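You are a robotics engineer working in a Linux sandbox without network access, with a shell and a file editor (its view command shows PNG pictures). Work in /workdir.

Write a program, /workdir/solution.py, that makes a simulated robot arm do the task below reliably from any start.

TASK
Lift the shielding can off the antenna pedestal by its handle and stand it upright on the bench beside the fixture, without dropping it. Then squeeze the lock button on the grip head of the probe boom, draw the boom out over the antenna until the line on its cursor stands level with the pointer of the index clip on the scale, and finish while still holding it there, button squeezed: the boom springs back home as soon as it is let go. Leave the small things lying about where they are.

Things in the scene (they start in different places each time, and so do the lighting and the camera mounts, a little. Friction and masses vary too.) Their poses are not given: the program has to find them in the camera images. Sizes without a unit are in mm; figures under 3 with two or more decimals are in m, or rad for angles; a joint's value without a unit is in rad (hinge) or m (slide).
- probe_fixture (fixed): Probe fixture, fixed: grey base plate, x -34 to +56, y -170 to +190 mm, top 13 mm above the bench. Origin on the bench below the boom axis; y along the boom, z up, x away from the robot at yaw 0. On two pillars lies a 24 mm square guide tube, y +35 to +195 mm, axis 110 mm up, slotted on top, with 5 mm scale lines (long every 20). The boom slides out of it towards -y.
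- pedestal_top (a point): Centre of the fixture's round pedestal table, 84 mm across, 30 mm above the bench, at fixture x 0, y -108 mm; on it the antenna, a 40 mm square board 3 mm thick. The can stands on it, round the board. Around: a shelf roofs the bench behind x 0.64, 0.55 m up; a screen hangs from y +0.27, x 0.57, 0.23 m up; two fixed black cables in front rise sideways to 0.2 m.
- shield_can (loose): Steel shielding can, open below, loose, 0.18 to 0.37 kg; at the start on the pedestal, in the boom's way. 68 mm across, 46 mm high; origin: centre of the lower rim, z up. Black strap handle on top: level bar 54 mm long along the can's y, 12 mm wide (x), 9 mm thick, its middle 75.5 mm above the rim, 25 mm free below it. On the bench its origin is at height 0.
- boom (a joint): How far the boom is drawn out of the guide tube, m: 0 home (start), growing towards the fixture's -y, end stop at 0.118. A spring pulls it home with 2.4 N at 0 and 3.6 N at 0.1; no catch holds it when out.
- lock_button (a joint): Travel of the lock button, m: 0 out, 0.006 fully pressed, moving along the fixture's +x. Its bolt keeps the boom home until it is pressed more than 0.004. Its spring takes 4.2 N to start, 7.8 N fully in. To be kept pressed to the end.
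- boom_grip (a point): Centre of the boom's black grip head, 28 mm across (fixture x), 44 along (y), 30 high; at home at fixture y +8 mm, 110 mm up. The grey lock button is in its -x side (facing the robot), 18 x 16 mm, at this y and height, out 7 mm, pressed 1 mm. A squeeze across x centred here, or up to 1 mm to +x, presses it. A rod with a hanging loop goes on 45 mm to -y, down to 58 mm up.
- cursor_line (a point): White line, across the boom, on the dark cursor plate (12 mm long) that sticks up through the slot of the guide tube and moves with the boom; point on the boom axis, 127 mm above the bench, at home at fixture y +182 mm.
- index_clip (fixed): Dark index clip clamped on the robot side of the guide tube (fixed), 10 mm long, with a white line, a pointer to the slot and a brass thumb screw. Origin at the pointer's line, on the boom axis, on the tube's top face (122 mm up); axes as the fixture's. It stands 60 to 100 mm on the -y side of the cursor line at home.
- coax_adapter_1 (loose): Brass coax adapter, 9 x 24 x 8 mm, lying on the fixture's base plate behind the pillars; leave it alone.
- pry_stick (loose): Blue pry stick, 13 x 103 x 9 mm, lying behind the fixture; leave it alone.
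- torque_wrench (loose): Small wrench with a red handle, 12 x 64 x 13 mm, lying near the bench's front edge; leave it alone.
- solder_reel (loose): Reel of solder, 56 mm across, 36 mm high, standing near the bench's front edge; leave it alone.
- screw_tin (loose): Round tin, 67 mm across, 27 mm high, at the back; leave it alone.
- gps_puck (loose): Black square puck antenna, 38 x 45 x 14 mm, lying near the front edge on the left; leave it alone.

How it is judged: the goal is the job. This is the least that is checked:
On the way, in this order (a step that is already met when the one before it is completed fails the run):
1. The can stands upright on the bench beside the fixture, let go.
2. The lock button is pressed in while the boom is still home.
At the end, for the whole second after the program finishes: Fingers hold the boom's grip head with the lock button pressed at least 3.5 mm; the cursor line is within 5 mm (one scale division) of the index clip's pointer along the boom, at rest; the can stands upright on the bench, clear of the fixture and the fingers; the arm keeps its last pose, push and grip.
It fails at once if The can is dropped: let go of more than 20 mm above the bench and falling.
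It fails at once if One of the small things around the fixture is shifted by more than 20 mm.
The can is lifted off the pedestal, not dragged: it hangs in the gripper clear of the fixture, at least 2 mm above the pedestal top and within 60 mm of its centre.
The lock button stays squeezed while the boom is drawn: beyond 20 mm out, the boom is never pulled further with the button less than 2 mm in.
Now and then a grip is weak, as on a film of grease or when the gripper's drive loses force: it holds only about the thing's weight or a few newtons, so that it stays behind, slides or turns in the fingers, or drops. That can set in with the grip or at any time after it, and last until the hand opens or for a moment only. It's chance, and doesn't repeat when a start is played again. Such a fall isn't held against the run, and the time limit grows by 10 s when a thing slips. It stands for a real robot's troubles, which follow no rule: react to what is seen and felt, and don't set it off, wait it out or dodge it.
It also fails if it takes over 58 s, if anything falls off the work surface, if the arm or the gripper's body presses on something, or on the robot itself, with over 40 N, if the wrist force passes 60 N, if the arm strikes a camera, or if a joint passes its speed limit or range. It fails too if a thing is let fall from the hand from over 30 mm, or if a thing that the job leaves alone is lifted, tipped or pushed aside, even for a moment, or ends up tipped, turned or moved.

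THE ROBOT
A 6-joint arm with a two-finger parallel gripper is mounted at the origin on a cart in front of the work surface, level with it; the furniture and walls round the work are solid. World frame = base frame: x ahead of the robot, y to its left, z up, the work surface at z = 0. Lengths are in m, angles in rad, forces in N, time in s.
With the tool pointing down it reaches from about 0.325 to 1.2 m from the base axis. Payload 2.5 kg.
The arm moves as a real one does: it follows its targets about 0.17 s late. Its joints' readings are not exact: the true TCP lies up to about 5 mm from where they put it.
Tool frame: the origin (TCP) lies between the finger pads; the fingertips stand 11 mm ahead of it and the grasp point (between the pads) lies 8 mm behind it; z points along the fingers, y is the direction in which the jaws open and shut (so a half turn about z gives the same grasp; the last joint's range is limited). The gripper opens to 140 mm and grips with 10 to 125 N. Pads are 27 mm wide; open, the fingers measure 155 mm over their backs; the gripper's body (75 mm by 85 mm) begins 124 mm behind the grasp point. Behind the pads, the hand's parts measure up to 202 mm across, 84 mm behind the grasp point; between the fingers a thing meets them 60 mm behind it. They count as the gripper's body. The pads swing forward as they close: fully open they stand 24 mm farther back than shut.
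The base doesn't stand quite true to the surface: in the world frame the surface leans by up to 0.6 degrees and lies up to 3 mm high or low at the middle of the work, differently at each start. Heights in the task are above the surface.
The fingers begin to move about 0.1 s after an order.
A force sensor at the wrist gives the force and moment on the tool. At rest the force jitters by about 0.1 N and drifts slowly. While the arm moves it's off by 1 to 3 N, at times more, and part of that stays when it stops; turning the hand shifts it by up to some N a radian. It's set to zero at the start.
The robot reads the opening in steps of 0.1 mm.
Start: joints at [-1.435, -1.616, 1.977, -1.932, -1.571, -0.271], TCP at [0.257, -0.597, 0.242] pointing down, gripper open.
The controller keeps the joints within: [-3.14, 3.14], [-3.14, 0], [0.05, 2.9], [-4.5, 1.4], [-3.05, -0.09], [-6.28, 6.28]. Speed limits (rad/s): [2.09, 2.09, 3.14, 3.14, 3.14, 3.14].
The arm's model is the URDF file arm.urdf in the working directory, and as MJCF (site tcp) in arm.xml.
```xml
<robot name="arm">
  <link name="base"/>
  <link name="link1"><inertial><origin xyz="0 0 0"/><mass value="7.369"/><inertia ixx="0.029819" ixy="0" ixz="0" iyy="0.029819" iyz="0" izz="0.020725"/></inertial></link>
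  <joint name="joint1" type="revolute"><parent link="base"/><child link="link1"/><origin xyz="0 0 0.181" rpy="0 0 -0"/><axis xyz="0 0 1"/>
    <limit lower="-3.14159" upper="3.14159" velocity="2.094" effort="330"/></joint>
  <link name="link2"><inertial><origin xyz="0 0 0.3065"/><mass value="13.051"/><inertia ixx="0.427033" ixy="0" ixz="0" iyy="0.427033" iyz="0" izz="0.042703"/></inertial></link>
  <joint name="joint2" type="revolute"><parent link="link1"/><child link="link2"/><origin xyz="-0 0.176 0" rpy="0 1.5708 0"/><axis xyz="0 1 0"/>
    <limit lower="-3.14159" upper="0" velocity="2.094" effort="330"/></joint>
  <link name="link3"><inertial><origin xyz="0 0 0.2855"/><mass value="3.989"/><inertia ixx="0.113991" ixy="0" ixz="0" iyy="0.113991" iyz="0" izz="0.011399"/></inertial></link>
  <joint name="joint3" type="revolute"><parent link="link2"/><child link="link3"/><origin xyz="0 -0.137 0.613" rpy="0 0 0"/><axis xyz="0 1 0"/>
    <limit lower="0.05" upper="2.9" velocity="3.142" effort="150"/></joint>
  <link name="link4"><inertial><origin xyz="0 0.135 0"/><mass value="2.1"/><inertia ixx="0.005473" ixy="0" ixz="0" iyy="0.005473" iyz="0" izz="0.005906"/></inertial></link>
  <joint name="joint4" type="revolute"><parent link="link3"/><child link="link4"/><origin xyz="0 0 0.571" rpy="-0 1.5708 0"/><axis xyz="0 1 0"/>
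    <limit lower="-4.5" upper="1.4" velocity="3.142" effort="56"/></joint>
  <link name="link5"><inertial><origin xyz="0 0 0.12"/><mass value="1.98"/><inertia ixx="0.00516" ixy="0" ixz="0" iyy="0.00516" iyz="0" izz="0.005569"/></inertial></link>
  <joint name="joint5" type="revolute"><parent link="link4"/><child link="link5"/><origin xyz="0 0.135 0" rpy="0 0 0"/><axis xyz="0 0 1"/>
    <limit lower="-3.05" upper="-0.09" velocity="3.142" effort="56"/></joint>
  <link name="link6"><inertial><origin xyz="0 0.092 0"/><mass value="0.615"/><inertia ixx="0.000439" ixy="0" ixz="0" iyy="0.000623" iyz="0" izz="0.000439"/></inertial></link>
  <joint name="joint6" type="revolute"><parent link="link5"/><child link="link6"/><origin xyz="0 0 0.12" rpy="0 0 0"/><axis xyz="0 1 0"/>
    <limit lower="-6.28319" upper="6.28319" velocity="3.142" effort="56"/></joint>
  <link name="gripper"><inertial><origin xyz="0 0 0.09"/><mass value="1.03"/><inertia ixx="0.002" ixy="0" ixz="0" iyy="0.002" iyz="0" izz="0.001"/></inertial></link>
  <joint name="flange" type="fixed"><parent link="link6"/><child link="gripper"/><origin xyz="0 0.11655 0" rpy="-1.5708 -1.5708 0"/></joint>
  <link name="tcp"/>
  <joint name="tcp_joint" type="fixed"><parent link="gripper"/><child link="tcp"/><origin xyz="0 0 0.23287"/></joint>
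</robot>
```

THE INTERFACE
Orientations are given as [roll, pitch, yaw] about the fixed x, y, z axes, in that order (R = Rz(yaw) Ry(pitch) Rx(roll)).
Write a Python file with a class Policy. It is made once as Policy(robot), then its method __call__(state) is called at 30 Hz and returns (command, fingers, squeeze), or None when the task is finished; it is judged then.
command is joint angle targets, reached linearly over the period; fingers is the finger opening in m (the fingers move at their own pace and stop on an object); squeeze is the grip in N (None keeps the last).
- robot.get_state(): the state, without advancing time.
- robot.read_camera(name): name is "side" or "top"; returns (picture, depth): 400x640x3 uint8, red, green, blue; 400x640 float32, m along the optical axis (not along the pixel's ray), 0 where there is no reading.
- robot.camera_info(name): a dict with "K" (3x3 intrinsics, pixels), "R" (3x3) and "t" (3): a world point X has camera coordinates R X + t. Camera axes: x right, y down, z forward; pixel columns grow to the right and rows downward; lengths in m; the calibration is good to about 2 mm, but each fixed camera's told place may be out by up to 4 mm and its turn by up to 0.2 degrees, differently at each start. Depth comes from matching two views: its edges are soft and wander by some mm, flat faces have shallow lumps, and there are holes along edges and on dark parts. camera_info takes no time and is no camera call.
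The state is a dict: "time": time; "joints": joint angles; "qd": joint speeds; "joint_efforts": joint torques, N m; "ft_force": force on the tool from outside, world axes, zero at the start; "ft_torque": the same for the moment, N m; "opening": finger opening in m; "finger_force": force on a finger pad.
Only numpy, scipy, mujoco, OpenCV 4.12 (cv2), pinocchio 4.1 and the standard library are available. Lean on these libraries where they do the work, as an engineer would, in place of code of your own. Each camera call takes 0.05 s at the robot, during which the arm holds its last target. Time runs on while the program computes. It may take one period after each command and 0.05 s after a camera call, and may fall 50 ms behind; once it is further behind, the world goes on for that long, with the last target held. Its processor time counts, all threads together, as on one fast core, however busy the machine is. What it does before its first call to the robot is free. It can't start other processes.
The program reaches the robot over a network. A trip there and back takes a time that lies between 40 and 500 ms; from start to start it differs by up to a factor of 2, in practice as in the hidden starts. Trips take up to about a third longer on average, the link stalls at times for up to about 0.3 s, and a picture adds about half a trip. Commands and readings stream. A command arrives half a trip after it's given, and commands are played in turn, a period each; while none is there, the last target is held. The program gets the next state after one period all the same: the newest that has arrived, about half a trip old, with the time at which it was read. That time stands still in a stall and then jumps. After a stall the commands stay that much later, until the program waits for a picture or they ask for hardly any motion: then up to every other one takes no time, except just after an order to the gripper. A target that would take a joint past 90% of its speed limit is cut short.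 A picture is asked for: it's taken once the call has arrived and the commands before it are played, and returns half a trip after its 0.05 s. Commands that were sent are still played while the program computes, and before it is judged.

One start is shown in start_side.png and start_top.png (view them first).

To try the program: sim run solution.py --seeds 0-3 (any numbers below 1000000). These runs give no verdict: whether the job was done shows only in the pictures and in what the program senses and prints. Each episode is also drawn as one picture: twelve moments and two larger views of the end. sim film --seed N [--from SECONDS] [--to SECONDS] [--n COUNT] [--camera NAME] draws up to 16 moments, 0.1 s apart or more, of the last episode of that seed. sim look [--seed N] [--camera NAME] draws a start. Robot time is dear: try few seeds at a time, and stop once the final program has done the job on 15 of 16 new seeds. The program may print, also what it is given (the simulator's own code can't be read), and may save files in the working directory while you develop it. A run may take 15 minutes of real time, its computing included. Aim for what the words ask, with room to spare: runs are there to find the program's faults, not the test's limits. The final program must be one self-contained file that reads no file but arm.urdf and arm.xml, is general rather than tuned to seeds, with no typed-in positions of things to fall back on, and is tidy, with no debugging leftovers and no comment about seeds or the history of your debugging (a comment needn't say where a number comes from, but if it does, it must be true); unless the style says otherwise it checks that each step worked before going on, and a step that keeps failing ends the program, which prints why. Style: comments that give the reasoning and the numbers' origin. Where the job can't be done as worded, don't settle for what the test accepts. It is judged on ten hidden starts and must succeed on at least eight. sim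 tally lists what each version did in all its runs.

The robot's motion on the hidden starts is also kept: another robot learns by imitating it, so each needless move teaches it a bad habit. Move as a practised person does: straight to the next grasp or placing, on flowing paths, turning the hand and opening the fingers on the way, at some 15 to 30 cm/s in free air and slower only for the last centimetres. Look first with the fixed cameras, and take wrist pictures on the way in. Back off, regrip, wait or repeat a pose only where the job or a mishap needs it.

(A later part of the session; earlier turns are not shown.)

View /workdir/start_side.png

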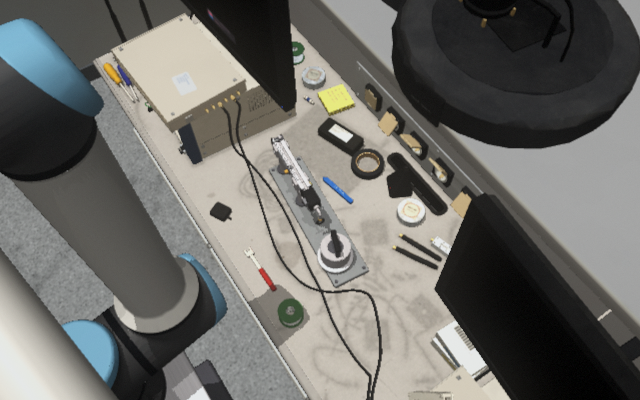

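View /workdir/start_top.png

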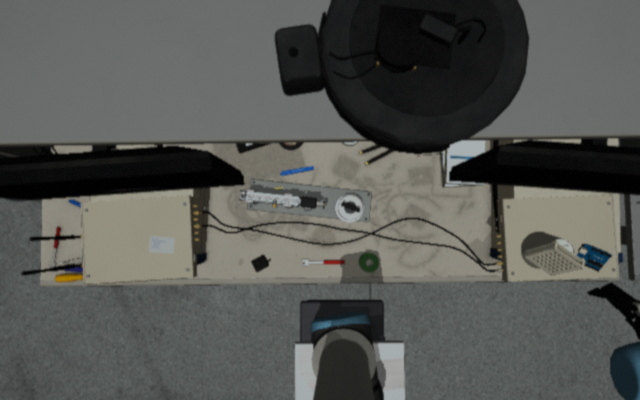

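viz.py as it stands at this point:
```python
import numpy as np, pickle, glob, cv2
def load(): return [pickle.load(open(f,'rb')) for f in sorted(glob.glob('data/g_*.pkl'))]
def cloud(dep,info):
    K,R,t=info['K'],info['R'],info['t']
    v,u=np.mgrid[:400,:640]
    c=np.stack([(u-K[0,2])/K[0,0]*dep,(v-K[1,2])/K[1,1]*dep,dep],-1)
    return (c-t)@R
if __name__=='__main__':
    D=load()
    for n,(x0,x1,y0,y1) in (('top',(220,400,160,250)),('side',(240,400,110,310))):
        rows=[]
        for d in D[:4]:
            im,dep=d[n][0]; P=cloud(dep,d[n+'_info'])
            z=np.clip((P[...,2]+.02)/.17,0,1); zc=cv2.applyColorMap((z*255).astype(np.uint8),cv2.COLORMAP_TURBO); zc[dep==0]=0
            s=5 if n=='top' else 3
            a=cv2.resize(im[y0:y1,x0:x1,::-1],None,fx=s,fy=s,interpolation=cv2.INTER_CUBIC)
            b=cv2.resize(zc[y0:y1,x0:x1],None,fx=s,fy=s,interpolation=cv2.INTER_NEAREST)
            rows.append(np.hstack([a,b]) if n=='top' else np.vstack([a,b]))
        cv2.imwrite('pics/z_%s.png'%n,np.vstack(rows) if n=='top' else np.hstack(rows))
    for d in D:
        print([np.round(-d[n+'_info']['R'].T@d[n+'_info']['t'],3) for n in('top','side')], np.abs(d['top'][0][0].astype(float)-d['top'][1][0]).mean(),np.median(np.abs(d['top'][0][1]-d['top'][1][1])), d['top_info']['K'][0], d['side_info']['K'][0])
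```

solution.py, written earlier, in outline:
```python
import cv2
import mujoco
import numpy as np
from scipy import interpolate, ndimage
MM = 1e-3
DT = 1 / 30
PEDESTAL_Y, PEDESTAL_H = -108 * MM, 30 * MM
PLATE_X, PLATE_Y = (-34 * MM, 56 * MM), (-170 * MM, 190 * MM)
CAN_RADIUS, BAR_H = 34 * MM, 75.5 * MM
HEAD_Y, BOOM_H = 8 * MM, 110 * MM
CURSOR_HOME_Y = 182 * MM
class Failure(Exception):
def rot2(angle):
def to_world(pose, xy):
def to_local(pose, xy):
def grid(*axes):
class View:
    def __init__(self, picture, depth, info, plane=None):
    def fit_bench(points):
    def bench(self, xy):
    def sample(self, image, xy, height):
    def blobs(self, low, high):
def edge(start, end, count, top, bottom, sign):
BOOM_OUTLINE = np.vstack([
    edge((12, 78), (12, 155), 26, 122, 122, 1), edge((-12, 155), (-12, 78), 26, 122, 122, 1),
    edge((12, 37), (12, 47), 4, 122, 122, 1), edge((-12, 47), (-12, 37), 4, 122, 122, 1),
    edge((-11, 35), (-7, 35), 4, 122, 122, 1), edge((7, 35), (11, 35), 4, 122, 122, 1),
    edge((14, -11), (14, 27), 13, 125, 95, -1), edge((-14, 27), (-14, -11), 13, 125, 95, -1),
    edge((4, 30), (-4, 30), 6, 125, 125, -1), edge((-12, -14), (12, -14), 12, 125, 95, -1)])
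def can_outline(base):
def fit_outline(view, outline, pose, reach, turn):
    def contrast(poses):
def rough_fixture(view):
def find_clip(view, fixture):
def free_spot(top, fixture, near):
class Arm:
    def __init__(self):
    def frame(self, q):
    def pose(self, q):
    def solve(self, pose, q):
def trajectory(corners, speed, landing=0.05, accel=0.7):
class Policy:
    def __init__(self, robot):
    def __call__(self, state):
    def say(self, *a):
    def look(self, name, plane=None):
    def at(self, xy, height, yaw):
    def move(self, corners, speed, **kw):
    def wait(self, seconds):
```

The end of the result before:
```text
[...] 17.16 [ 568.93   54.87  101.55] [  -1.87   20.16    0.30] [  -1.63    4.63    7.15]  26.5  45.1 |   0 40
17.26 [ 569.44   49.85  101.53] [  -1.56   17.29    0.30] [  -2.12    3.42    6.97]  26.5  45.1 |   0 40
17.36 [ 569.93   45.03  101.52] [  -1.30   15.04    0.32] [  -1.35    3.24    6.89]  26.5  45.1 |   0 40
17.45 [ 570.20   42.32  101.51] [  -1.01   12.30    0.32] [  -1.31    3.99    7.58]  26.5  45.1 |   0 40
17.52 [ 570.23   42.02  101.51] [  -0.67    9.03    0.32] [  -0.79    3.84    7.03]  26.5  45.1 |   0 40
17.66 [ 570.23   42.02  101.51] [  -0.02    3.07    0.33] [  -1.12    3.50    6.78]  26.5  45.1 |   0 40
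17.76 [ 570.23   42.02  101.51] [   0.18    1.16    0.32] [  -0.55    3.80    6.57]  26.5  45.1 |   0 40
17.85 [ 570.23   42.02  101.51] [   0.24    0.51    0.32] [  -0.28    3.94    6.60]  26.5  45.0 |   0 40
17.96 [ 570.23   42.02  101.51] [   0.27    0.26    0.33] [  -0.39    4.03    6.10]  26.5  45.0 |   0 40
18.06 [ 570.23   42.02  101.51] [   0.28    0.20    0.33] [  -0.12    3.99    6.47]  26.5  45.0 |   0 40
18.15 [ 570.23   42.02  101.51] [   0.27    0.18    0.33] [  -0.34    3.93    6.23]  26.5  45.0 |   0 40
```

```bash
cd /workdir; sim film --seed 1 --from 4.5 --to 7 --n 12 --camera side; cat > cur.py <<'E'
import sys,pickle
from solution import *
rows=[]
for f in sys.argv[1:]:
    d=pickle.load(open(f,'rb')); I=d['info']; row=[]
    tops=[p for p in d['pics'] if p[1]=='top']
    for p in (tops[0],tops[-1]):
        v=View(*p[2],p[3],I['plane'])
        G=grid(np.arange(35,-35,-.25),np.arange(210,-30,-.25))*MM
        im=np.clip(v.sample(v.rgb,to_world(I['ft'],G),.127)*1.3,0,255).astype(np.uint8)[...,::-1].copy()
        for y in (182,I['clip']*1e3): cv2.line(im,(int((210-y)*4),0),(int((210-y)*4),60),(0,0,255))
        row.append(im)
    rows.append(np.hstack(row))
cv2.imwrite('pics/a.png',np.vstack(rows))
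E
python cur.py data/r_*.pkl
```

View /workdir/pics/a.png

View /workdir/pics/film_14_1.png

```text
picture: /workdir/pics/part_0_1.png
```

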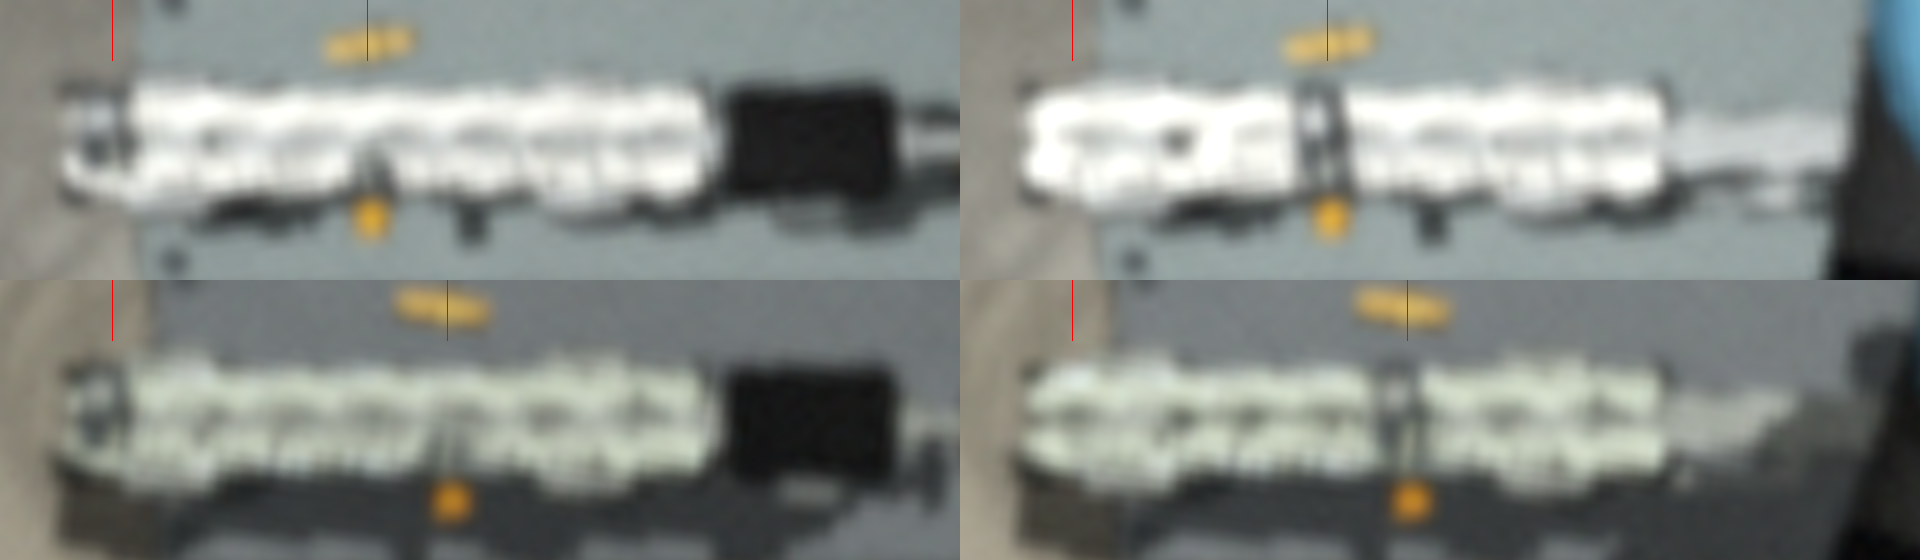

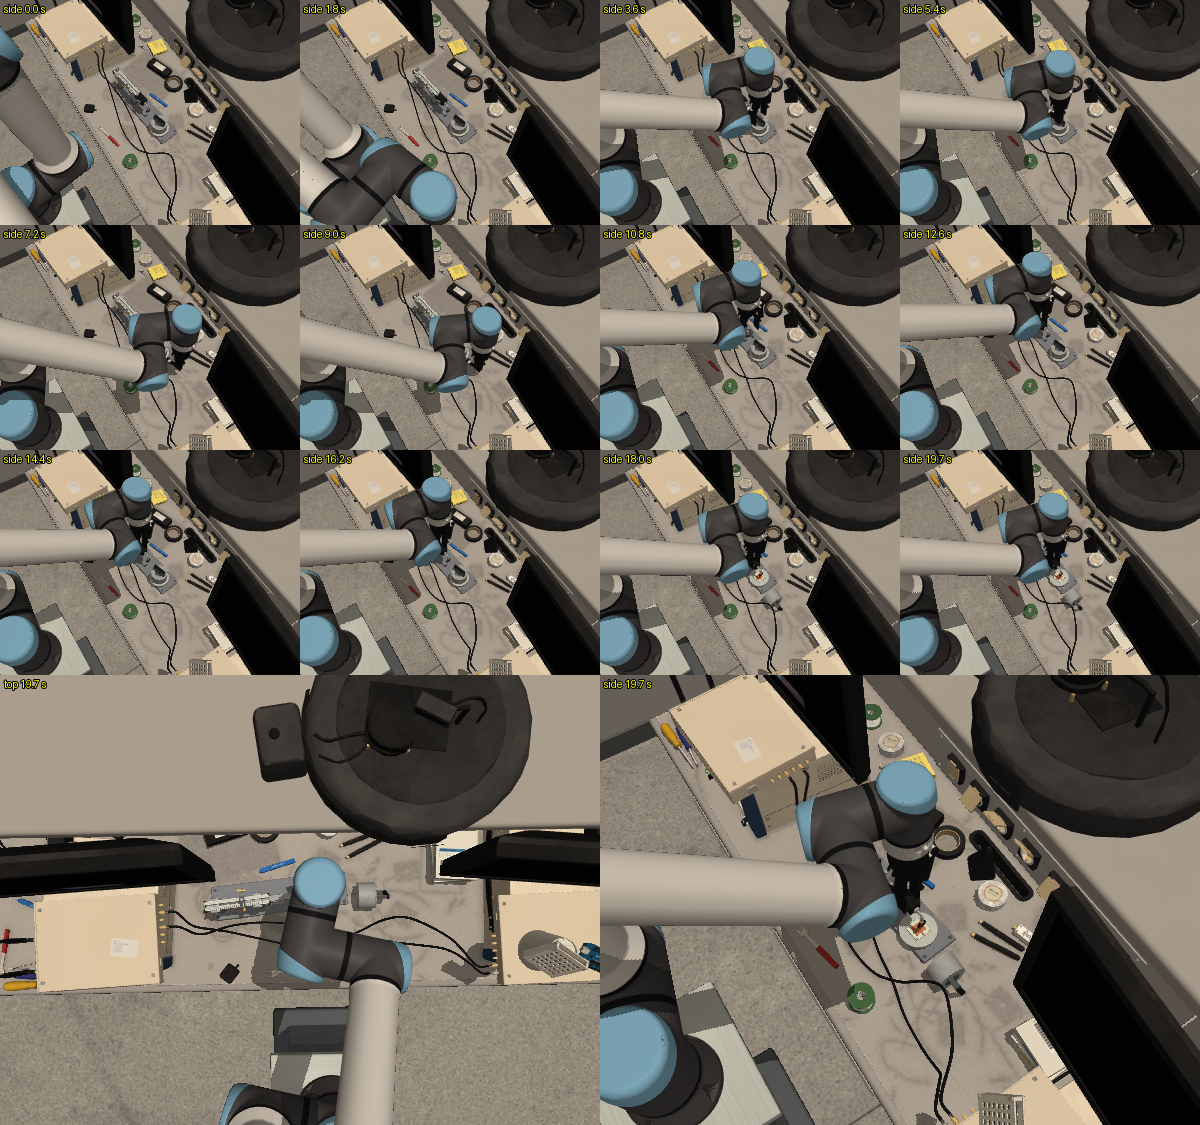

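```bash
cd /workdir; cat > avg.py <<'E'
from solution import *
from viz import load
A={}
for d in load():
    top,side=(View(*d[n][0],d[n+'_info']) for n in('top','side'))
    ft,a=fit_outline(top, BOOM_OUTLINE, rough_fixture(top), 10 * MM, 0.06)
    fs,b=fit_outline(side, BOOM_OUTLINE, ft, 14 * MM, 0.015)
    for n,v,f in(('top',top,ft),('side',side,fs)):
        G=grid(np.arange(28,-28,-1/6),np.arange(210,-30,-1/6))*MM
        for h in (.122,.127):
            im=v.sample(v.rgb,to_world(f,G),h); A.setdefault((n,h),[]).append(im/np.percentile(im,95))
        G=grid(np.arange(28,-28,-1/6),np.arange(30,-30,-1/6))*MM+[0,find_clip(v,f)]
        for h in (.122,.127):
            im=v.sample(v.rgb,to_world(f,G),h); A.setdefault((n,h,'c'),[]).append(im/np.percentile(im,95))
rows=[]
for n in('top','side'):
  for h in (.122,.127):
    im=np.clip(np.mean(A[n,h],0)*240,0,255).astype(np.uint8)[...,::-1].copy()
    for y in (195,188,182,176,35,30,-14): cv2.line(im,(int((210-y)*6),0),(int((210-y)*6),90),(0,0,255))
    c=np.clip(np.mean(A[n,h,'c'],0)*240,0,255).astype(np.uint8)[...,::-1].copy()
    for y in (-5,0,5): cv2.line(c,(180+y*6,0),(180+y*6,130),(0,0,255))
    rows.append(np.hstack([im,c]))
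cv2.imwrite('pics/a.png',np.vstack(rows))
E
python avg.py
```

View /workdir/pics/a.png

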